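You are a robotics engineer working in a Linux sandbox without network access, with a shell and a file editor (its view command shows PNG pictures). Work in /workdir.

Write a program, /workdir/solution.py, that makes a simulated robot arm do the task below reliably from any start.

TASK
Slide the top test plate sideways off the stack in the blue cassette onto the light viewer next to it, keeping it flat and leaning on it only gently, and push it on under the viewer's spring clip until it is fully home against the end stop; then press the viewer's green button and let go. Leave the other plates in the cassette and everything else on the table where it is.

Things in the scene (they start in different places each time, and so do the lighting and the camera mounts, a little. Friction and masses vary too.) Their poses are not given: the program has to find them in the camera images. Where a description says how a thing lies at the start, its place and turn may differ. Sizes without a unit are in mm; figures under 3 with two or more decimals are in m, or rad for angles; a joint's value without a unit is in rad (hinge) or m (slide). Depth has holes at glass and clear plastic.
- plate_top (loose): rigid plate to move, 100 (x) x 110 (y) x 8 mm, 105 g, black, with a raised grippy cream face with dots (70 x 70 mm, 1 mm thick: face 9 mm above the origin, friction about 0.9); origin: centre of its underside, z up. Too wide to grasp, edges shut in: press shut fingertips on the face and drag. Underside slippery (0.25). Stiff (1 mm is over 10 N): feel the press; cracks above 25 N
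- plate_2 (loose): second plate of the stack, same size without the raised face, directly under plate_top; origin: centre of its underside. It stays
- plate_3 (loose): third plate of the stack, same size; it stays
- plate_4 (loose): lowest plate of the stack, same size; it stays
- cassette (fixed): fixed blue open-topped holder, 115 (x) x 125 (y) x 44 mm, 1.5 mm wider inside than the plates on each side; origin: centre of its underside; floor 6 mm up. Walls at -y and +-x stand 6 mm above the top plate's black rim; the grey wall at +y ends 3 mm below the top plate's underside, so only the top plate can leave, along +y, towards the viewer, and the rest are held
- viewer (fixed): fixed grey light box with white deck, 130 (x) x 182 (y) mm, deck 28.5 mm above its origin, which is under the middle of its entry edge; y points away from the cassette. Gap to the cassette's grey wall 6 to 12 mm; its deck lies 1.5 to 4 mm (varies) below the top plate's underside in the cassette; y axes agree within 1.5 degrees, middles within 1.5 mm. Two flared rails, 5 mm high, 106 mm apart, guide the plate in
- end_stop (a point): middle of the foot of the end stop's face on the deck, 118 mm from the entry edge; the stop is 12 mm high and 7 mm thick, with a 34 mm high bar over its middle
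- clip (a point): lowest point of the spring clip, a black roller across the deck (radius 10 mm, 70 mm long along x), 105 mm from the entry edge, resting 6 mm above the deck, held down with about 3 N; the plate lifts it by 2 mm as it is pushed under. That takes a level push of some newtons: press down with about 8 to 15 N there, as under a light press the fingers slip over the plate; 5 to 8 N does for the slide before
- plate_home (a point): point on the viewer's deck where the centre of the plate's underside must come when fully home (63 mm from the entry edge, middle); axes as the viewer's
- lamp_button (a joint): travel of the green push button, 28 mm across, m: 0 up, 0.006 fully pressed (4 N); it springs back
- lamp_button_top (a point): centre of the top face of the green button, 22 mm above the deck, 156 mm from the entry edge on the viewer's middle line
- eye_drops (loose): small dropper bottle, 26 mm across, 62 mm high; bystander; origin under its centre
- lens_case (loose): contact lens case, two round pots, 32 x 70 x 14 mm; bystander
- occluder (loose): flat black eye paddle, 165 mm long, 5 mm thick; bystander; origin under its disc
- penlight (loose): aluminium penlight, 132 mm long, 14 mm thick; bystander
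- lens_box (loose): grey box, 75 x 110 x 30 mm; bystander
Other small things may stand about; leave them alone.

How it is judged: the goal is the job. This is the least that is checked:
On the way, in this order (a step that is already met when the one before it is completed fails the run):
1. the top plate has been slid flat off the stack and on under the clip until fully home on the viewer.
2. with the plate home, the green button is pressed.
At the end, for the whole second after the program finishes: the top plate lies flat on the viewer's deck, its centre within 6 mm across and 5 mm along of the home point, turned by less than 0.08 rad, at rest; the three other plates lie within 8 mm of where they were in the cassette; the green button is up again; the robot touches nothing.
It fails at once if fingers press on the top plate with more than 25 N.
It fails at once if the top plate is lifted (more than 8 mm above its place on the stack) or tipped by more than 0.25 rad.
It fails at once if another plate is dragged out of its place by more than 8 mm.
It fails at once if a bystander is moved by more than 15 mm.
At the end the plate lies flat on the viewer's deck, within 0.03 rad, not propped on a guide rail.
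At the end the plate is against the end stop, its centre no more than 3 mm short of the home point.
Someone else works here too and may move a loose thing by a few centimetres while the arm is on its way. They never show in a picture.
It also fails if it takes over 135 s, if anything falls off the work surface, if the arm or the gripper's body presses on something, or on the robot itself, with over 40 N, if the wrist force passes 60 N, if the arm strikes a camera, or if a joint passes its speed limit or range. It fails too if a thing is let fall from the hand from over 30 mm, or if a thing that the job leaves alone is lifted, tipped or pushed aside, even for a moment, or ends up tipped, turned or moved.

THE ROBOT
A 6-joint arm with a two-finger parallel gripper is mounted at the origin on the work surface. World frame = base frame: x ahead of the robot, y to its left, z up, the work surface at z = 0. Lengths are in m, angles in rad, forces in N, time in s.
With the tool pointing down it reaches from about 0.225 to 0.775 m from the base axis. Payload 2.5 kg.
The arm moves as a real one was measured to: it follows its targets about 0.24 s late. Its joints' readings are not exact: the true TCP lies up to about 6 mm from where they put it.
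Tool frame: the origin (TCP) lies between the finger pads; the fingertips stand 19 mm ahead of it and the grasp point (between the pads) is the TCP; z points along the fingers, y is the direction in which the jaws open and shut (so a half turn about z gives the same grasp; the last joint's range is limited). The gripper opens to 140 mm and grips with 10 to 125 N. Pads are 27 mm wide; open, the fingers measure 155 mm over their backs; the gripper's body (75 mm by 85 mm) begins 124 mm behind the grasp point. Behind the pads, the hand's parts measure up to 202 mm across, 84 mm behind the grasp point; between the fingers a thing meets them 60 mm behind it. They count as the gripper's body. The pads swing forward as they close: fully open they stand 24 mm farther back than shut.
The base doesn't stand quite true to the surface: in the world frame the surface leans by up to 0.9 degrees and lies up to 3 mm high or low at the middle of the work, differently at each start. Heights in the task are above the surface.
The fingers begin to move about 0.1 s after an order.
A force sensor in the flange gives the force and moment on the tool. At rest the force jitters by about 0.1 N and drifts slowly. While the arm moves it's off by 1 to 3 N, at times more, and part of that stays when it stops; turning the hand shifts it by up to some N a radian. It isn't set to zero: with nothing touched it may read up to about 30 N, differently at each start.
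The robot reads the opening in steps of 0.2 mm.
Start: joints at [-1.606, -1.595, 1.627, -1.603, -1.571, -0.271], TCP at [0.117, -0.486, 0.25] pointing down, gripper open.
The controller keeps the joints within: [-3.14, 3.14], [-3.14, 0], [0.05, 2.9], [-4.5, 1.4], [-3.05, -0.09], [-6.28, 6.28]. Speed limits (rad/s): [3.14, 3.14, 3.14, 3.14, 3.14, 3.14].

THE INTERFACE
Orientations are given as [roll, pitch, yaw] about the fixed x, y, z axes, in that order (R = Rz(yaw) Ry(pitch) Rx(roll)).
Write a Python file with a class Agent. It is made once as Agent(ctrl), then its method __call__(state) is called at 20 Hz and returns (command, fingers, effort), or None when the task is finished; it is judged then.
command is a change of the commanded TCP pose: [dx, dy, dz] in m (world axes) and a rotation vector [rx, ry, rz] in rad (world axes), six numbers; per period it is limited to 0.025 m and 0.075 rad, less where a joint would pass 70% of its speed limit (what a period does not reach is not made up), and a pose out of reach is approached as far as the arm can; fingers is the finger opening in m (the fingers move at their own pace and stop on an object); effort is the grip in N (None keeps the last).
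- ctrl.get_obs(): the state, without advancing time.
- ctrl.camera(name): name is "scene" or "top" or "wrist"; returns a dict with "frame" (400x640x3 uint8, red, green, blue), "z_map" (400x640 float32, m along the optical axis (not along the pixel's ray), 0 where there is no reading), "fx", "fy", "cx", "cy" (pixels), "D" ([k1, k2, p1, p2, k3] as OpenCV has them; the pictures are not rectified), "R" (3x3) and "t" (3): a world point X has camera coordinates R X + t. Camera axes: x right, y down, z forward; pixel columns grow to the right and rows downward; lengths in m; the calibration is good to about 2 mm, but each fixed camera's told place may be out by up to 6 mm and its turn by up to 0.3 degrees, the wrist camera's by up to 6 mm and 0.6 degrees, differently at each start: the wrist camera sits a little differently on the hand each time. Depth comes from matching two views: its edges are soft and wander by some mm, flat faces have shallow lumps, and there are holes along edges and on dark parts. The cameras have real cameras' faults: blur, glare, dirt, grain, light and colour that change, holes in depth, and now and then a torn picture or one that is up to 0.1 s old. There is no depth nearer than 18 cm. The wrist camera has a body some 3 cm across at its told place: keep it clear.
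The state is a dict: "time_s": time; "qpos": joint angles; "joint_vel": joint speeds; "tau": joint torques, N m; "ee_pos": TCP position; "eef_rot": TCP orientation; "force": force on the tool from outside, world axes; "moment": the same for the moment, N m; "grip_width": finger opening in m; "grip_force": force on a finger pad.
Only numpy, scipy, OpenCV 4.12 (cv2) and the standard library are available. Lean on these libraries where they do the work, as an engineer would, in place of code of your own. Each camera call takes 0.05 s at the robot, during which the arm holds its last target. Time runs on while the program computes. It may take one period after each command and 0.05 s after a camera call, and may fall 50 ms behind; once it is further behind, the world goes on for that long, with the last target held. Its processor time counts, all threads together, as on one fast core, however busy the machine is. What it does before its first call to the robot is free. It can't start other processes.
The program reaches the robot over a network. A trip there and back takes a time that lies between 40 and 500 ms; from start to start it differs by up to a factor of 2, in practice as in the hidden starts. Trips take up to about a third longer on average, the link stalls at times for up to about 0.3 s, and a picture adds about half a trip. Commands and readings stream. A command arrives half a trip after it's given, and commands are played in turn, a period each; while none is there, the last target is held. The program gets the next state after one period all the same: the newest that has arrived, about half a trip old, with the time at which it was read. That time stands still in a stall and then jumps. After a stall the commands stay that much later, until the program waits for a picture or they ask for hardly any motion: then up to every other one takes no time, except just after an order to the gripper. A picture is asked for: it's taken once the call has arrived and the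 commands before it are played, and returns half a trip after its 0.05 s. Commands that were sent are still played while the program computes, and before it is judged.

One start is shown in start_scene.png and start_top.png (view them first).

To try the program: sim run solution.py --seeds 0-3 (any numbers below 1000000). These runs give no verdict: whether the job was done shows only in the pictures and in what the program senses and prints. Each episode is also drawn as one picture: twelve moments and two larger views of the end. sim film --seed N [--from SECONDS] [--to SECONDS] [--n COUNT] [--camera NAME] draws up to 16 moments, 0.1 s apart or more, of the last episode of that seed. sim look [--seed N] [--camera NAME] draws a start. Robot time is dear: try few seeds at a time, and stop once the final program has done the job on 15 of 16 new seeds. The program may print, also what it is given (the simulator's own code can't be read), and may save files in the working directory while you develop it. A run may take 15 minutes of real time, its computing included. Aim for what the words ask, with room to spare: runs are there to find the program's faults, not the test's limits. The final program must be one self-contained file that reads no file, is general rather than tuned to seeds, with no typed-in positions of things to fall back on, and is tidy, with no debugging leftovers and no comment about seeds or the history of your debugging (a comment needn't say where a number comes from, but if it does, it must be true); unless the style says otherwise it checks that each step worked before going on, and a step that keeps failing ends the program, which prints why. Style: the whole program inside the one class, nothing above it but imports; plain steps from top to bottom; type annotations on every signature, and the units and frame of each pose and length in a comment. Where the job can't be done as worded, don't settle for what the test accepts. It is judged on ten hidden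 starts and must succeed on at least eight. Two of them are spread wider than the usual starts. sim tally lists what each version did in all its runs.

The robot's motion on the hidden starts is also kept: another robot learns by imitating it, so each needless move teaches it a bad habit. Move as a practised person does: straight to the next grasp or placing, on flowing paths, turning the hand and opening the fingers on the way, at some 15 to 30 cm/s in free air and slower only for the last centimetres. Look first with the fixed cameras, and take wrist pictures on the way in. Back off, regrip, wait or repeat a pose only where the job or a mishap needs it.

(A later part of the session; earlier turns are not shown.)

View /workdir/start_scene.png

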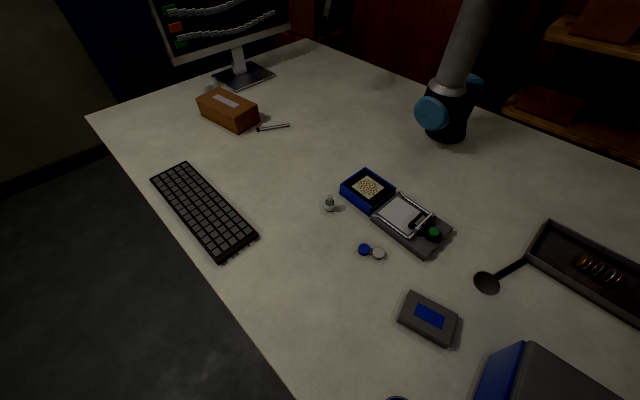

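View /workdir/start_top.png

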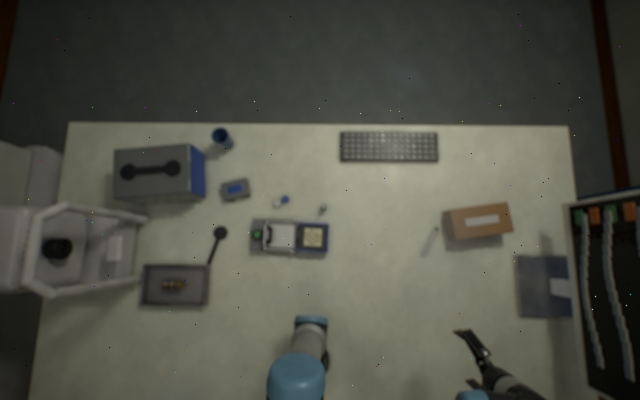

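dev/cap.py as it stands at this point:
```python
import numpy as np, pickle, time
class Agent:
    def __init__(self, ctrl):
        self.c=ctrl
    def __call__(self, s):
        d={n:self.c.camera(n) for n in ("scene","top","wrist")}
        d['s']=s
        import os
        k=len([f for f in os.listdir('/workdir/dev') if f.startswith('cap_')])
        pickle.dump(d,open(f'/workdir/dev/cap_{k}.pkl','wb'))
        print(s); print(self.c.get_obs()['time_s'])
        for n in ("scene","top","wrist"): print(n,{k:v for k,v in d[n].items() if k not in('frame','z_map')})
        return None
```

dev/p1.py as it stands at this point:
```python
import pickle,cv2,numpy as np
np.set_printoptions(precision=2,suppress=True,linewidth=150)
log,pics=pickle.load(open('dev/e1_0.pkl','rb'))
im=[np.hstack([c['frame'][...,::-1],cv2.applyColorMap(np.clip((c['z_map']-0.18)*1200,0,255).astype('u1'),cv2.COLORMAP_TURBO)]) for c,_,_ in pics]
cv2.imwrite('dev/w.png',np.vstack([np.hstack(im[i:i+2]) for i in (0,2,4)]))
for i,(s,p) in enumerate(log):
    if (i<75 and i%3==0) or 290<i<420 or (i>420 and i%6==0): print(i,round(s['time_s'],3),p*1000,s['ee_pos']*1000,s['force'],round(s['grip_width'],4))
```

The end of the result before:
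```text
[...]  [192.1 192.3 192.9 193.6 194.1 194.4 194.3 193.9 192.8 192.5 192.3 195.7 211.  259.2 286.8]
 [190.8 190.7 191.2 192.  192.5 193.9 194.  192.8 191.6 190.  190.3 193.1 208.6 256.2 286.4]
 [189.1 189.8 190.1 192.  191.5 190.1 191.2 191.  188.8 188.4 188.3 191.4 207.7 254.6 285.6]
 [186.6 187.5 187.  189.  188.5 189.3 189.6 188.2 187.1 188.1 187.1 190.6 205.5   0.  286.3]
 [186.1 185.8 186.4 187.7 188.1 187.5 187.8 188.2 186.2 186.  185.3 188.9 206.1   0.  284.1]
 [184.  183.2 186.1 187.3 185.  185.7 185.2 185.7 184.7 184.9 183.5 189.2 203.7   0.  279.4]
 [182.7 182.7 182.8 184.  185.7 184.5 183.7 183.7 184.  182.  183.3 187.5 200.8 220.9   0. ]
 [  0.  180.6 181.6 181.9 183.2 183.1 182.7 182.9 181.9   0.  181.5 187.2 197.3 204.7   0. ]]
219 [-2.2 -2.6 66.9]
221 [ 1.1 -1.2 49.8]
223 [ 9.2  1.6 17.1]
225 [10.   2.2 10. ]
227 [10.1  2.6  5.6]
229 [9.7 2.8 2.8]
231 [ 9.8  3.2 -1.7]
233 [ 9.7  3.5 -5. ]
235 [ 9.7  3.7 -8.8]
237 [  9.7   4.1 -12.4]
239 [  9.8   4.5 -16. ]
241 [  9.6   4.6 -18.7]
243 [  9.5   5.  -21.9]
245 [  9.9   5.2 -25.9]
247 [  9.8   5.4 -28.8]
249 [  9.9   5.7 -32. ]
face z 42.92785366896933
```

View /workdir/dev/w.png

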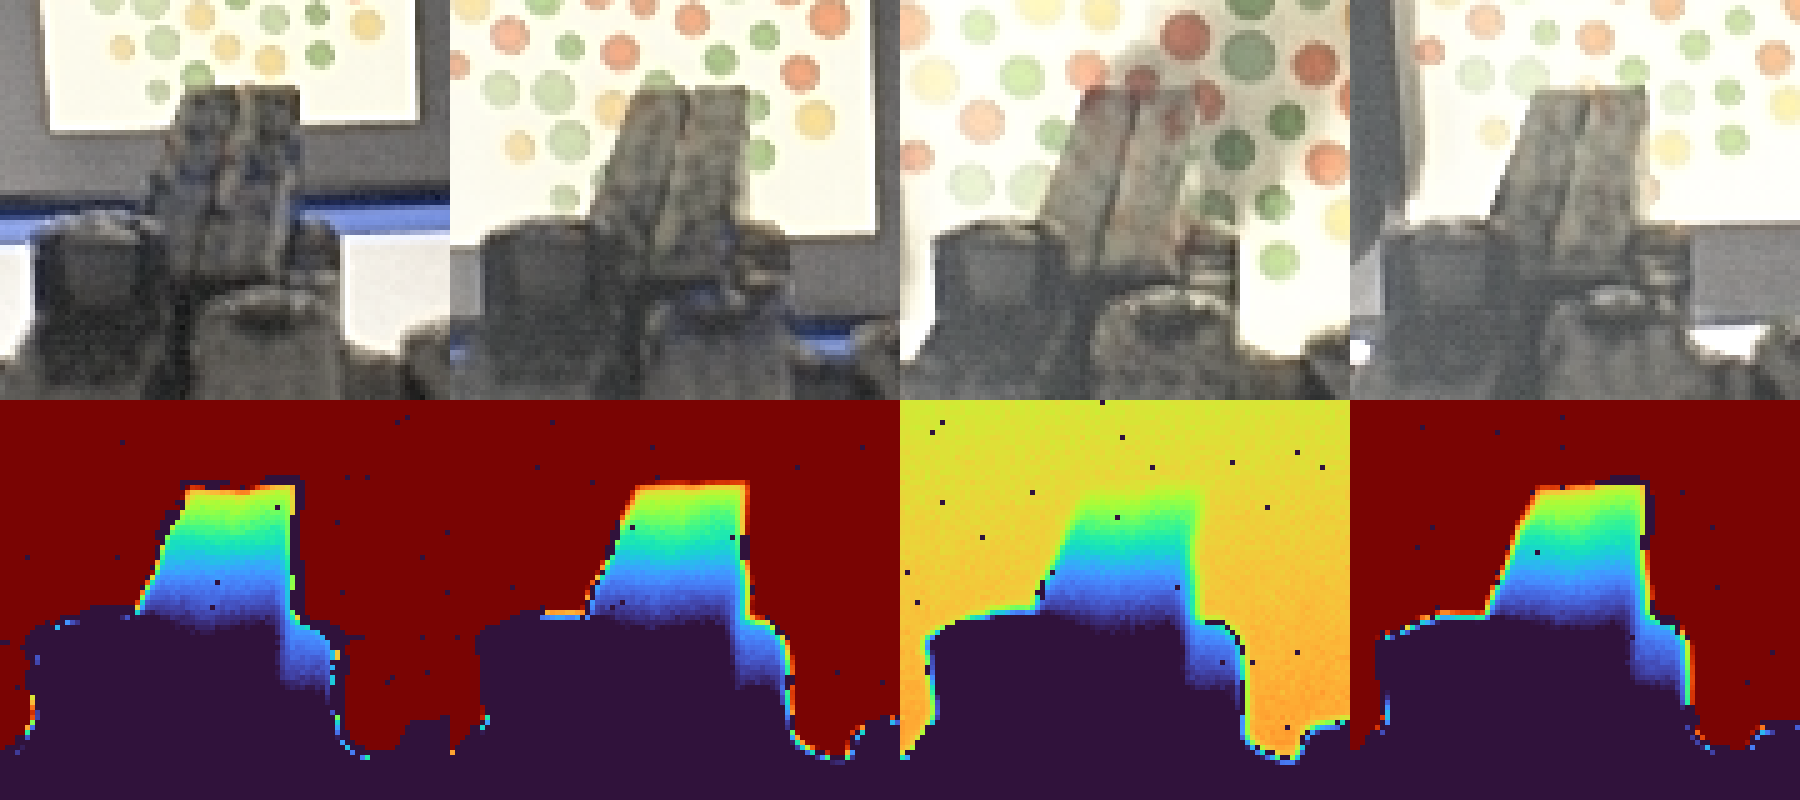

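```bash
cd /workdir; cat > solution.py <<'E'
from collections.abc import Generator
from typing import Any

import cv2
import numpy as np
from scipy.spatial.transform import Rotation


class Agent:
    """Slides the top test plate onto the light viewer, then presses the green button.

    Lengths are in m, forces in N, times in s, angles in rad. Points and directions are in the
    world frame unless a comment says otherwise. "Along" is the way the plate slides.
    """

    # One period's order: TCP change (m, rotation vector; world axes), finger opening (m), grip (N).
    Order = tuple[np.ndarray, float, float]
    Motion = Generator[Order, None, None]

    PERIOD = 0.05  # s
    UP = np.array([0.0, 0.0, 1.0])  # world frame

    # The hand.
    TIP_AHEAD = 0.019  # m, fingertips ahead of the TCP, tool z
    TIP_HALF_WIDTH = 0.0135  # m, shut fingertips, tool x
    TIP_HALF_THICKNESS = 0.0075  # m, shut fingertips, tool y
    GRIP = 60.0  # N, keeps the shut fingers firm

    # The arm's give under load, measured by pressing on the plate.
    GIVE_PER_REACH = 1.5e-4  # m of vertical give per N of press, per m from the base axis
    GIVE_COUPLING = 0.65  # vertical give from an outward force, as a share of that from a press

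    # The plate, the cassette and the viewer.
    FACE_HALF = 0.035  # m, half the side of the cream face
    PLATE_HALF = 0.055  # m, half the plate's length, along
    FACE_OVER_TABLE = 0.039  # m, with the plate on the stack
    FACE_OVER_UNDERSIDE = 0.009  # m
    BUTTON_OVER_DECK = 0.022  # m
    BUTTON_RADIUS = 0.014  # m
    BUTTON_TRAVEL = 0.006  # m
    HOME_TO_BUTTON = 0.093  # m, along
    STACK_TO_BUTTON = 0.2275  # m, along, give or take 0.003
    DROP_RANGE = (0.0015, 0.004)  # m, the deck below the top of the stack

    # How the job is done.
    LOOK_HEIGHT = 0.155  # m, TCP over the face for the wrist picture
    PRESS_BEHIND = 0.010  # m, fingertips behind the face's centre, leaving room to slip
    HOVER = 0.0025  # m over a surface, where feeling for it starts
    SLIDE_PRESS = 7.5  # N
    CLIP_PRESS = 11.5  # N
    BUTTON_PRESS = 9.0  # N
    HOME_TOLERANCE = 0.0015  # m, along
    TRIES = 3

    def __init__(self, ctrl: Any) -> None:
        self.ctrl = ctrl
        self.state: dict = ctrl.get_obs()
        self.target = np.array(self.state["ee_pos"], float)  # m, commanded TCP, world frame
        self.attitude = Rotation.from_euler("xyz", self.state["eef_rot"])  # commanded, world frame
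        self.force_zero = np.array(self.state["force"], float)  # N, world axes, nothing touched
        self.lean = np.zeros(3)  # the table's rise per m of world x and y (z entry 0)
        self.tip_error = np.zeros(3)  # m, world axes: fingertips as seen minus as reported
        self.steps = self.do_job()

    def __call__(self, state: dict) -> Order | None:
        self.state = state
        return next(self.steps, None)

    # ------------------------------------------------------------------ the job

    def do_job(self) -> Motion:
        """All steps in order. A step that keeps failing ends the program, with the hand clear."""
        try:
            # 1. Find the plate and the button (m, world frame) with the fixed cameras.
            face, button = self.survey()

            # 2. Go above the plate, shutting the fingers and turning the jaws along the slide.
            along = self.direction(face, button)
            yaw = np.arctan2(along[1], along[0]) - np.pi / 2
            above = face - self.PRESS_BEHIND * along + self.LOOK_HEIGHT * self.UP
            yield from self.move(above, Rotation.from_euler("xyz", [np.pi, 0.0, yaw]))

            # 3. Measure the plate, the deck and the button from the fingertips.
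            yield from self.hold(0.25)
            face, button, drop = self.look_closely(face, button)

            # 4. Press on the face and slide the plate home; check it in a picture.
            for attempt in range(self.TRIES):
                yield from self.touch_face(face, button)
                face = yield from self.slide(face, button, drop, self.CLIP_PRESS + 1.5 * attempt)
                face, button = self.look_again(face, button)
                short = np.linalg.norm((button - face)[:2]) - self.HOME_TO_BUTTON  # m
                if short < self.HOME_TOLERANCE:
                    break
                print(f"The plate is {short * 1000:.1f} mm short of home.")
                yield from self.move(self.target + 0.004 * self.UP)
            else:
                raise RuntimeError("the plate would not go home")

            # 5. Press the button.
            yield from self.press_button(button)
            print("Done: the plate is home and the button has been pressed.")
        except RuntimeError as error:
            print(f"Stopped: {error}.")

        # 6. Let go.
        if self.target[2] < self.LOOK_HEIGHT:
            yield from self.move(self.target + 0.06 * self.UP)
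            yield from self.hold(0.2)

    def touch_face(self, face: np.ndarray, button: np.ndarray) -> Motion:
        """Sets the fingertips down just behind the centre of the face (m, world frame)."""
        spot = face - self.PRESS_BEHIND * self.direction(face, button) + self.TIP_AHEAD * self.UP
        yield from self.move(spot + self.HOVER * self.UP)
        if not (yield from self.feel_down(spot[2], self.CLIP_PRESS, 3.0)):
            raise RuntimeError("the fingertips found no plate where it was seen")

    def slide(self, face: np.ndarray, button: np.ndarray, drop: float,
              clip_press: float) -> Generator[Order, None, np.ndarray]:
        """Drags the plate to the end stop and eases off. Returns where the face should now be.

        face, button: m, world frame. drop: m, the deck below the stack. clip_press: N.
        The plate lies flat at first, tips onto the deck once the fingertips pass the stack's edge,
        and falls flat when its rear edge leaves the stack, shortly before it meets the clip.
        """
        along = self.direction(face, button)
        start = self.target.copy()  # m, world frame; the lengths below are m along from here
        to_home = (button - face) @ along - self.HOME_TO_BUTTON
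        head_start = max(0.0, self.STACK_TO_BUTTON - 0.005 - self.HOME_TO_BUTTON - to_home)
        tips_at = self.PLATE_HALF + self.PRESS_BEHIND + self.TIP_HALF_THICKNESS - head_start
        falls_at = 2 * self.PLATE_HALF - head_start
        rise = self.lean @ along

        def sag(travel: float) -> float:
            """How far (m) the tipping plate has sunk under the fingertips after travel (m)."""
            travel = min(travel, falls_at)
            return drop * max(0.0, travel - tips_at) / max(travel + head_start, self.PLATE_HALF)

        sent = seen = slip = 0.0  # m: commanded travel, reported travel, travel out of touch
        speed = 0.0  # m/s
        trim = 0.0  # N, makes up for the error in the arm's give
        fallen = falls_at < 0.0
        floor = np.inf  # m, world z: the TCP may go straight down to here
        blocked = 0  # periods for which the plate has not given way
        deadline = self.state["time_s"] + 30.0
        while blocked < 2 and seen - slip < to_home + 0.008 and sent < to_home + 0.024:
            force = self.force()
            self.check_press(force, deadline)
            now = (self.state["ee_pos"] - start) @ along
            height = self.state["ee_pos"][2]
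            touching = force[2] > 2.0
            if not touching:
                slip += now - seen
            seen = now

            if not fallen and not touching and seen > falls_at - 0.003:
                fallen = True
                floor = height - 0.6 * (drop - sag(falls_at)) + 0.0003
            past_stack = fallen or seen > falls_at + 0.008
            press = clip_press if past_stack else self.SLIDE_PRESS
            if touching:
                floor = np.inf
                trim = np.clip(trim + 0.5 * self.PERIOD * (press - force[2]), -4.0, 3.0)
            at_stop = seen - slip > to_home - 0.006 and -force @ along > max(6.0, 0.65 * force[2])
            blocked = blocked + 1 if at_stop else 0

            if not touching:
                wanted = 0.0
            elif past_stack:
                wanted = 0.012 if sent - slip < to_home - 0.004 else 0.005
            else:
                wanted = np.interp(sent, [tips_at - 0.015, tips_at, falls_at - 0.008, falls_at],
                                   [0.030, 0.016, 0.016, 0.008])
            speed += np.clip(wanted - speed, -0.004, 0.003)
            sent += speed * self.PERIOD

            ahead = rise * (sent - seen) - 0.8 * (sag(sent) - sag(seen))  # m, surface's rise to come
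            point = start + sent * along
            point[2] = min(floor, height + ahead - self.give(press + trim, force))
            yield self.order(point)

        surface = self.state["ee_pos"][2]  # m, world z of the TCP with the tips on the face
        yield from self.move(np.r_[self.target[:2], surface + 0.001])
        yield from self.hold(0.1)
        home = button - self.HOME_TO_BUTTON * along
        return np.r_[home[:2], surface - self.TIP_AHEAD]

    def press_button(self, button: np.ndarray) -> Motion:
        """Arcs over the clip's bar and presses the button (m, world frame) down to its stop."""
        bottom = button + (self.TIP_AHEAD - self.BUTTON_TRAVEL) * self.UP  # m, TCP, world frame
        for _ in range(self.TRIES):
            yield from self.move(bottom + 0.0015 * self.UP, arc=0.05)
            felt = yield from self.feel_down(bottom[2], self.BUTTON_PRESS + 2.0, 6.5,
                                             free_above=self.BUTTON_TRAVEL + 0.001)
            if felt and self.state["ee_pos"][2] < bottom[2] + 0.002:
                return
            print("The button did not go fully down.")
        raise RuntimeError("the button could not be pressed")

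    # ------------------------------------------------------------------ moving and feeling

    def order(self, point: np.ndarray, attitude: Rotation | None = None) -> Order:
        """The order that takes the commanded TCP to a point (m) and attitude, world frame."""
        attitude = self.attitude if attitude is None else attitude
        change = np.r_[point - self.target, (attitude * self.attitude.inv()).as_rotvec()]
        self.target, self.attitude = point.copy(), attitude
        return change, 0.0, self.GRIP

    def hold(self, seconds: float) -> Motion:
        for _ in range(round(seconds / self.PERIOD)):
            yield self.order(self.target)

    def move(self, goal: np.ndarray, attitude: Rotation | None = None, arc: float = 0.0) -> Motion:
        """A smooth TCP move to goal (m, world frame), leaving and arriving from arc (m) above."""
        start, first = self.target.copy(), self.attitude
        turn = np.zeros(3) if attitude is None else (attitude * first.inv()).as_rotvec()
        length = np.linalg.norm(goal - start) + 1.5 * arc  # m
        seconds = max(length / 0.21, 3.0 * np.sqrt(length), np.linalg.norm(turn) / 0.7)
        count = int(np.ceil(seconds / self.PERIOD))
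        for time in np.arange(1, count + 1) / max(count, 1):
            share = time * time * (3 - 2 * time)
            across = share * share * (3 - 2 * share) if arc else share
            point = start + across * (goal - start) + 4 * arc * share * (1 - share) * self.UP
            yield self.order(point, Rotation.from_rotvec(share * turn) * first)

    def feel_down(self, expected: float, press: float, enough: float,
                  free_above: float = 0.003) -> Generator[Order, None, bool]:
        """Lowers the hand until it feels enough (N); False if there is nothing to feel.

        The target only ever leads the reported TCP by the give for press (N), so however late the
        readings come the force cannot pass that. expected: m, world z of the TCP at the surface.
        The force sensor is zeroed while the TCP is more than free_above (m) over it.
        """
        deadline = self.state["time_s"] + 20.0
        while self.state["ee_pos"][2] > expected - 0.007:
            height = self.state["ee_pos"][2]
            force = self.force()
            if height > expected + free_above:
                self.force_zero += 0.5 * force
            elif force[2] > enough:
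                return True
            self.check_press(force, deadline)
            yield self.order(np.r_[self.target[:2],
                                   min(self.target[2], height - self.give(press, force))])
        return False

    def force(self) -> np.ndarray:
        """The force on the fingertips, N, world axes."""
        return self.state["force"] - self.force_zero

    def give(self, press: float, force: np.ndarray) -> float:
        """How far (m) under a surface to aim for a press (N) while feeling force (N, world)."""
        base = self.state["qpos"][0]
        outward = force[0] * np.cos(base) + force[1] * np.sin(base)
        load = press + np.clip(self.GIVE_COUPLING * outward, -4.0, 3.0)
        return self.GIVE_PER_REACH * np.linalg.norm(self.target[:2]) * load

    def check_press(self, force: np.ndarray, deadline: float) -> None:
        """Gives up if the force (N, world axes) is far too high or the time (s) has run out."""
        if np.linalg.norm(force) > 30.0:
            raise RuntimeError("the hand met something hard")
        if self.state["time_s"] > min(deadline, 125.0):
            raise RuntimeError("pressing took too long")

    # ------------------------------------------------------------------ seeing

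    def survey(self) -> tuple[np.ndarray, np.ndarray]:
        """Centres of the face and the button's top (m, world frame); notes the table's lean."""
        for _ in range(self.TRIES):
            views = [self.find_pair(self.ctrl.camera(name)) for name in ("scene", "top")]
            views = [view for view in views if view is not None]
            if len(views) == 2 and np.abs(views[0][:2] - views[1][:2]).max() < 0.04:
                break
        else:
            views = views[:1]
        if not views:
            raise RuntimeError("the fixed cameras do not show the plate and the green button")
        face, button, self.lean = np.mean(views, axis=0)
        return face, button

    def find_pair(self, picture: dict) -> np.ndarray | None:
        """Rows: face, button (m, world frame) and the table's lean, from one fixed camera."""
        cloud = self.cloud(picture, 5)
        reach = np.linalg.norm(cloud[..., :2], axis=-1)
        table = self.fit_table(cloud[(reach > 0.25) & (reach < 0.75) & (cloud[..., 0] > 0.2)], 0.004)
        if table is None:
            return None

        # Plan views of all that the arm can reach, at the face's and the button's heights.
        cell = 0.003  # m
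        x, y = np.mgrid[0.1:0.85:cell, -0.65:0.65:cell]  # m, world frame
        ground = np.stack([x, y, table[0] * x + table[1] * y + table[2]], axis=-1)
        levels = [ground + self.FACE_OVER_TABLE * self.UP, ground + 0.05 * self.UP]
        radius = np.hypot(*np.mgrid[-18:19, -18:19]) * cell  # m
        brightness = self.sample(picture, levels[0])[..., :2].mean(axis=-1)
        greenness = self.greenness(self.sample(picture, levels[1]))
        scores = [self.contrast(brightness, radius < 0.033, (radius > 0.042) & (radius < 0.054)),
                  self.contrast(greenness, radius < 0.011, (radius > 0.02) & (radius < 0.04))]

        # A bright patch in a dark rim and a green spot, the right distance apart.
        peaks = []
        for score, level, least in zip(scores, levels, (0.25, 0.06)):
            found = (score == cv2.dilate(score, np.ones((15, 15)))) & (score > least)
            peaks.append(list(zip(score[found], level[found])))
        pairs = [(a * b, face, button) for a, face in peaks[0] for b, button in peaks[1]
                 if abs(np.linalg.norm(button - face) - self.STACK_TO_BUTTON) < 0.03]
        if not pairs:
            return None
        _, face, button = max(pairs, key=lambda pair: pair[0])
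        return np.array([face, button, [table[0], table[1], 0.0]])

    def look_closely(self, face: np.ndarray,
                     button: np.ndarray) -> tuple[np.ndarray, np.ndarray, float]:
        """Refines face and button (m, world frame); also returns the deck's drop (m)."""
        along = self.direction(face, button)
        for _ in range(self.TRIES):
            picture = self.ctrl.camera("wrist")
            self.state = self.ctrl.get_obs()
            self.force_zero = np.array(self.state["force"], float)
            tip_error = self.find_fingertips(picture)
            cloud = self.cloud(picture, 2)
            table = self.fit_table(cloud[cloud[..., 2] < 0.02], 0.002)
            if tip_error is None or table is None:
                continue

            def level(centre: np.ndarray, radius: float) -> float:
                """Height (m) over the table of the patch round centre (m, world frame)."""
                near = np.linalg.norm(cloud[..., :2] - centre[:2], axis=-1) < radius
                patch = cloud[near & (cloud[..., 2] < 0.08)]
                over = patch[:, 2] - patch[:, :2] @ table[:2] - table[2]
                return float(np.median(over)) if len(over) > 30 else np.nan

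            def lifted(point: np.ndarray, over: float) -> np.ndarray:
                """The point (m, world frame) put at a height (m) over the table."""
                return np.r_[point[:2], point[:2] @ table[:2] + table[2] + over]

            deck = self.FACE_OVER_TABLE - self.FACE_OVER_UNDERSIDE - np.mean(self.DROP_RANGE)
            seen_face = self.find_face(picture, lifted(face, self.FACE_OVER_TABLE), along)
            seen_button = self.find_button(picture, lifted(button, deck + self.BUTTON_OVER_DECK),
                                           along)
            if seen_face is None or seen_button is None:
                continue
            top = level(seen_face, 0.03)
            drop = top - self.FACE_OVER_UNDERSIDE - level(seen_button - 0.11 * along, 0.03)
            apart = np.linalg.norm(seen_button - seen_face)
            if abs(top - self.FACE_OVER_TABLE) < 0.005 and apart < self.STACK_TO_BUTTON + 0.012:
                self.tip_error = tip_error
                drop = float(np.clip(np.nan_to_num(drop), *self.DROP_RANGE))
                return lifted(seen_face, top) - tip_error, seen_button - tip_error, drop
        raise RuntimeError("the wrist camera does not show the fingertips, plate and button")

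    def look_again(self, face: np.ndarray, button: np.ndarray) -> tuple[np.ndarray, np.ndarray]:
        """Face and button (m, world frame) after a slide; the face's height is known by touch."""
        along = self.direction(face, button)
        over_face = self.BUTTON_OVER_DECK - self.FACE_OVER_UNDERSIDE + self.lean @ (button - face)
        button = np.r_[button[:2], face[2] + over_face]
        face = np.r_[self.target[:2], face[2]]
        for _ in range(self.TRIES):
            picture = self.ctrl.camera("wrist")
            seen_face = self.find_face(picture, face + self.tip_error, along)
            seen_button = self.find_button(picture, button + self.tip_error, along)
            if seen_face is not None and seen_button is not None:
                return seen_face - self.tip_error, seen_button - self.tip_error
        raise RuntimeError("the wrist camera does not show whether the plate is home")

    def find_fingertips(self, picture: dict) -> np.ndarray | None:
        """Where the depth picture has the shut tips, less where the arm has them (m, world)."""
        tool = Rotation.from_euler("xyz", self.state["eef_rot"])
        edge = self.state["ee_pos"] + tool.apply([self.TIP_HALF_WIDTH, 0.0, self.TIP_AHEAD])
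        left, top = self.project(picture, edge).astype(int) - [35, 25]
        depth = picture["z_map"][top:top + 70, left:left + 70]
        limit = (picture["R"] @ edge + picture["t"])[2] + 0.02  # m along the optical axis
        near = cv2.medianBlur(((depth > 0) & (depth < limit)).astype(np.uint8), 3) > 0
        wide = np.flatnonzero(near.sum(axis=1) >= 15)
        if len(wide) < 15 or not 8 <= wide[0] <= 45:
            return None
        first = wide[0]
        middle = np.flatnonzero(near[first + 1]).mean()

        # In each column, follow the pads' side down to where the depth steps to the background.
        rows = np.arange(first - 8, first + 18)
        ends = []
        for column in range(round(middle) - 7, round(middle) + 8):
            line = depth[rows, column]
            good = line > 0
            side = good & (rows >= first + 4)
            if side.sum() < 8 or not good[:4].any():
                continue
            line = np.interp(rows, rows[good], line[good])
            fit = np.polyfit(rows[side], 1 / line[side], 1)
            pad = 1 / np.polyval(fit, rows)
            behind = np.clip((line - pad) / (np.median(line[:4]) - pad), 0.0, 1.0)
            row = rows[0] - 0.5 + behind[rows < first + 4].sum()
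            ends.append([row, 1 / np.polyval(fit, row)])
        if len(ends) < 6:
            return None
        row, distance = np.median(ends, axis=0)
        error = self.unproject(picture, np.array([left + middle, top + row]), distance) - edge
        return error if np.linalg.norm(error) < 0.014 else None

    def find_face(self, picture: dict, guess: np.ndarray, along: np.ndarray) -> np.ndarray | None:
        """Centre (m, world frame) of the cream square, by the three edges the hand leaves clear."""
        ahead, aside = np.mgrid[-42:43, -42:43] * 0.001  # m from the centre; aside: to the camera
        outside = np.maximum(np.abs(ahead), aside) - self.FACE_HALF  # m
        band = (np.abs(outside) < 0.0035) & (aside > -0.005)
        plan = self.plan(guess, along, 95)
        brightness = self.sample(picture, plan)[..., :2].mean(axis=-1)
        score = self.contrast(brightness, band & (outside < -0.0005), band & (outside > 0.0005))
        return self.best(score, plan, 50, 0.25)

    def find_button(self, picture: dict, guess: np.ndarray, along: np.ndarray) -> np.ndarray | None:
        """Centre (m, world frame) of the button's top, by its far edge, where no side shows."""
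        ahead, aside = np.mgrid[-20:21, -20:21] * 0.001  # m from the centre
        outside = np.hypot(ahead, aside) - self.BUTTON_RADIUS  # m
        plan = self.plan(guess, along, 50)
        score = self.contrast(self.greenness(self.sample(picture, plan)), outside < 0,
                              (outside > 0) & (outside < 0.004) & (ahead > -0.005))
        return self.best(score, plan, 28, 0.05)

    # ------------------------------------------------------------------ geometry and image tools

    @staticmethod
    def direction(start: np.ndarray, end: np.ndarray) -> np.ndarray:
        """The level unit vector from start to end (m, world frame)."""
        step = np.r_[(end - start)[:2], 0.0]
        return step / np.linalg.norm(step)

    @staticmethod
    def project(picture: dict, points: np.ndarray) -> np.ndarray:
        """Pixels (column, row) of points (m, world frame)."""
        local = points @ picture["R"].T + picture["t"]  # m, camera frame
        x, y = local[..., 0] / local[..., 2], local[..., 1] / local[..., 2]
        k1, k2, p1, p2, k3 = picture["D"]
        r2 = x * x + y * y
        gain = 1 + r2 * (k1 + r2 * (k2 + r2 * k3))
        column = picture["fx"] * (x * gain + 2 * p1 * x * y + p2 * (r2 + 2 * x * x)) + picture["cx"]
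        row = picture["fy"] * (y * gain + 2 * p2 * x * y + p1 * (r2 + 2 * y * y)) + picture["cy"]
        return np.stack([column, row], axis=-1).astype(np.float32)

    @staticmethod
    def unproject(picture: dict, pixels: np.ndarray, depth: np.ndarray) -> np.ndarray:
        """Points (m, world frame) of pixels (column, row) at depth (m along the optical axis)."""
        matrix = np.array([[picture["fx"], 0, picture["cx"]], [0, picture["fy"], picture["cy"]],
                           [0, 0, 1]])
        rays = cv2.undistortPoints(pixels.reshape(-1, 1, 2).astype(float), matrix, picture["D"])
        rays = np.c_[rays[:, 0], np.ones(len(rays))].reshape(pixels.shape[:-1] + (3,))
        return (rays * np.asarray(depth)[..., None] - picture["t"]) @ picture["R"]

    def cloud(self, picture: dict, stride: int) -> np.ndarray:
        """Points (m, world frame) of every stride-th pixel that has a depth."""
        rows, columns = np.nonzero(picture["z_map"][::stride, ::stride])
        pixels = np.c_[columns, rows] * stride
        return self.unproject(picture, pixels, picture["z_map"][pixels[:, 1], pixels[:, 0]])

    @staticmethod
    def fit_table(points: np.ndarray, noise: float) -> np.ndarray | None:
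        """(a, b, c) of the table z = a x + b y + c among points (m, world frame; noise in m)."""
        design = np.c_[points[:, :2], np.ones(len(points))]
        table = np.zeros(3)
        for limit in (0.025, 0.01, 1.5 * noise, noise):
            inside = np.abs(design @ table - points[:, 2]) < limit
            if inside.sum() < 200:
                return None
            table = np.linalg.lstsq(design[inside], points[inside, 2], rcond=None)[0]
        return table

    def plan(self, centre: np.ndarray, along: np.ndarray, half: int) -> np.ndarray:
        """A level 1 mm grid of points (m, world frame): rows go along, columns to the right."""
        ahead, aside = np.mgrid[-half:half + 1, -half:half + 1] * 0.001  # m
        return centre + ahead[..., None] * along + aside[..., None] * np.cross(along, self.UP)

    def sample(self, picture: dict, points: np.ndarray) -> np.ndarray:
        """Log colour at a grid of points (m, world frame), so that light only adds a constant."""
        colour = cv2.remap(picture["frame"], self.project(picture, points), None, cv2.INTER_LINEAR,
                           borderMode=cv2.BORDER_REPLICATE)
        return np.log(colour.astype(np.float32) + 12)

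    @staticmethod
    def greenness(colour: np.ndarray) -> np.ndarray:
        return colour[..., 1] - np.maximum(colour[..., 0], colour[..., 2])

    @staticmethod
    def contrast(image: np.ndarray, inner: np.ndarray, outer: np.ndarray) -> np.ndarray:
        """At each place, the image's mean under the inner mask less that under the outer."""
        return cv2.filter2D(image, -1, inner / inner.sum() - outer / outer.sum())

    @staticmethod
    def best(score: np.ndarray, plan: np.ndarray, reach: int, least: float) -> np.ndarray | None:
        """The plan's point (m, world frame) at the score's peak within reach cells of the middle."""
        edge = len(score) // 2 - reach
        _, value, _, (column, row) = cv2.minMaxLoc(score[edge:-edge, edge:-edge])
        if value < least:
            return None
        patch = np.s_[edge + row - 2:edge + row + 3, edge + column - 2:edge + column + 3]
        weight = np.maximum(score[patch] - 0.8 * value, 0.0)
        return np.average(plan[patch].reshape(-1, 3), axis=0, weights=weight.ravel())
E
cat > dev/tail.py <<'E'

import pickle as _pk
_Base=Agent
class _Ctrl:
    def __init__(s,c): s.c=c; s.pics=[]
    def get_obs(s): return s.c.get_obs()
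    def camera(s,n):
        p=s.c.camera(n); s.pics.append((n,p,s.c.get_obs())); return p
class Agent(_Base):
    def __init__(s,c):
        s.log=[]; s.ev=[]; s.phase='go'; super().__init__(_Ctrl(c)); s.key='%.3f'%abs(s.state['force'][0])
    def __call__(s,st):
        r=super().__call__(st)
        s.log.append((st['time_s'],s.phase,s.target.copy(),st['ee_pos'],st['force']-s.force_zero,st['force'],st['qpos']))
        if r is None:
            _pk.dump((s.log,s.ev,s.ctrl.pics),open('/workdir/dev/log_%s.pkl'%s.key,'wb'))
            print('key',s.key,' '.join('%s:%.1fs/%.1fN'%(p,sum(l[1]==p for l in s.log)*.05,max(l[4][2] for l in s.log if l[1]==p)) for p in dict.fromkeys(l[1] for l in s.log)))
        return r
    def note(s,*a):
        s.ev.append(a); print(a[0],*[np.round(np.asarray(x)*1000,1) for x in a[1:]])
    def look_closely(s,f,b):
        r=super().look_closely(f,b); s.note('look',f,b,*r,s.tip_error,s.lean); return r
    def look_again(s,f,b):
        r=super().look_again(f,b); s.note('again',*r,np.linalg.norm((r[1]-r[0])[:2])-.093,(s.target-r[0])@s.direction(*r)); return r
    def touch_face(s,f,b):
        s.phase='touch'; yield from super().touch_face(f,b); s.note('touch err',s.state['ee_pos'][2]-.019-f[2])
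    def slide(s,*a):
        s.phase='slide'; return (yield from super().slide(*a))
    def press_button(s,b):
        s.phase='button'; yield from super().press_button(b); s.note('button err',s.state['ee_pos'][2]-.013-b[2]); s.phase='end'
E
cat > dev/off.py <<'E'
import sys,pickle,numpy as np,time; sys.path.insert(0,'.')
from solution import Agent
np.set_printoptions(precision=1,suppress=True,linewidth=150)
class C:
    def get_obs(s): return s.s
    def camera(s,n): return s.d[n]
c=C()
for k in range(6):
    c.d=pickle.load(open(f'dev/cap_{k}.pkl','rb')); c.s=c.d['s']; a=Agent(c); t=time.process_time(); r=a.survey(); print(np.array(r)*1000,a.lean*1000,time.process_time()-t)
c.d=pickle.load(open(f'dev/cap_3.pkl','rb')); f,b=a.survey()
log,pics=pickle.load(open('dev/e1_0.pkl','rb'))
c.d['wrist'],c.s,_=pics[0]; t=time.process_time(); f,b,d=a.look_closely(f,b); print(f*1000,b*1000,d,a.tip_error*1000,time.process_time()-t)
for i in (1,5): a.state=pics[i][1]; print(a.find_fingertips(pics[i][0])*1000)
for i in (4,5):
  c.d['wrist'],c.s,a.target=pics[i]; h=b-.093*a.direction(f,b); h[2]=.0615-.019; r=a.look_again(h,b); print(np.array(r)*1000,np.linalg.norm((r[1]-r[0])[:2]))
E
python3 dev/off.py
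```

```text
[[469.   20.5  38.4]
 [404.5 236.5  51.1]] [-16.    3.3   0. ] 0.229134304
[[526.  -59.   37.4]
 [526.  169.   48.9]] [13.   2.5  0. ] 0.282719151
[[ 496.  -177.5   36.9]
 [ 466.    49.    50.9]] [ 0.4 13.5  0. ] 0.22347597399999986
[[466.  -81.5  44.8]
 [545.5 139.   58. ]] [-4.9 11.7  0. ] 0.19765073700000002
[[466.   25.   40. ]
 [506.5 245.5  53.7]] [-4.2 12.7  0. ] 0.1841486539999999
[[481.  -21.5  41.1]
 [556.  196.   50.8]] [-14.   -1.1   0. ] 0.18635302099999995
[469.6 -79.2  44.7] [542.9 140.1  57.4] 0.0022674952720047395 [-4.6 -0.4 -0.9] 0.05318989500000004
[-4.1 -0.5 -0. ]
[-3.6 -1.2  2.3]
[[516.3  44.2  42.5]
 [545.3 140.5  56.4]] 0.10050269665577419
[[516.7  44.6  42.5]
 [545.5 140.5  56.4]] 0.10012774318342209
```

```bash
cd /workdir; cat > dev/go.sh <<'E'
cat solution.py dev/tail.py > dev/run.py; sim run dev/run.py --seeds $1
E
sed -i 's/HOVER = 0.0025/HOVER = 0.004/; s/free_above: float = 0.003/free_above: float = HOVER + 0.0005/' solution.py; sh dev/go.sh 1-3
```

```text
seed 1: ran (33.85 s, 0.18 s of it while the program computed)
  peaks (forces smoothed over 0.04 s; joint_speed as a share of its limit): {'wrist_N': 15.7, 'joint_speed': 0.26}
  printed:
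    look [469.   20.5  38.4] [404.5 236.5  51.1] [475.6  22.1  44.4] [401.5 236.8  54.1] 1.7 [-4.7  0.9 -1. ] [-16.2   3.    0. ]
    touch err -1.2
    again [433.9 149.3  41.5] [403.6 239.   55.3] 1.7 0.3
    The plate is 1.7 mm short of home.
    touch err 0.1
    again [434.1 149.6  41.5] [403.5 238.7  55.3] 1.2 -5.1
    button err -0.3
    Done: the plate is home and the button has been pressed.
    key 0.482 go:3.2s/1.6N touch:8.6s/2.3N slide:11.9s/14.6N button:4.9s/9.6N end:1.0s/11.4N
seed 2: ran (29.12 s, 0.21 s of it while the program computed)
  peaks (forces smoothed over 0.04 s; joint_speed as a share of its limit): {'wrist_N': 15.53, 'joint_speed': 0.21}
  printed:
    look [ 496.  -177.5   36.9] [466.   47.5  50.9] [ 502.2 -178.8   38.1] [468.3  48.1  47.7] 1.6 [-5.9 -3.8  0.8] [ 1.1 13.6  0. ]
    touch err 1.4
    again [482.8 -42.5  38.5] [471.4  48.7  52.7] -1.1 -0.2
    button err -0.2
    Done: the plate is home and the button has been pressed.
    key 0.228 go:2.6s/1.5N touch:4.6s/2.8N slide:10.8s/13.0N button:5.6s/11.0N end:1.0s/11.4N
seed 3: ran (35.45 s, 0.28 s of it while the program computed)
  peaks (forces smoothed over 0.04 s; joint_speed as a share of its limit): {'wrist_N': 21.51, 'joint_speed': 0.23}
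  printed:
    look [526.  -59.   37.4] [526. 169.  49.] [527.4 -55.8  39.9] [524.4 170.6  50.8] 3.0 [-1.4 -2.4  0.9] [13.6  2.6  0. ]
    touch err -1.7
    again [526.3  78.7  35.3] [525.7 173.8  48.5] 2.0 1.1
    The plate is 2.0 mm short of home.
    touch err 0.2
    again [526.5  78.8  35.4] [525.8 173.4  48.6] 1.6 -4.0
    The plate is 1.6 mm short of home.
    touch err 0.2
    again [526.4  79.4  35.3] [525.6 174.   48.5] 1.6 -3.9
    The plate is 1.6 mm short of home.
    Stopped: the plate would not go home.
    key 2.455 go:3.1s/0.6N touch:10.7s/2.9N slide:15.6s/18.4N
seed 1 drawn, picture: /workdir/pics/film_10_1.png
seed 2 drawn, picture: /workdir/pics/film_10_2.png
seed 3 drawn, picture: /workdir/pics/film_10_3.png
3 run
```

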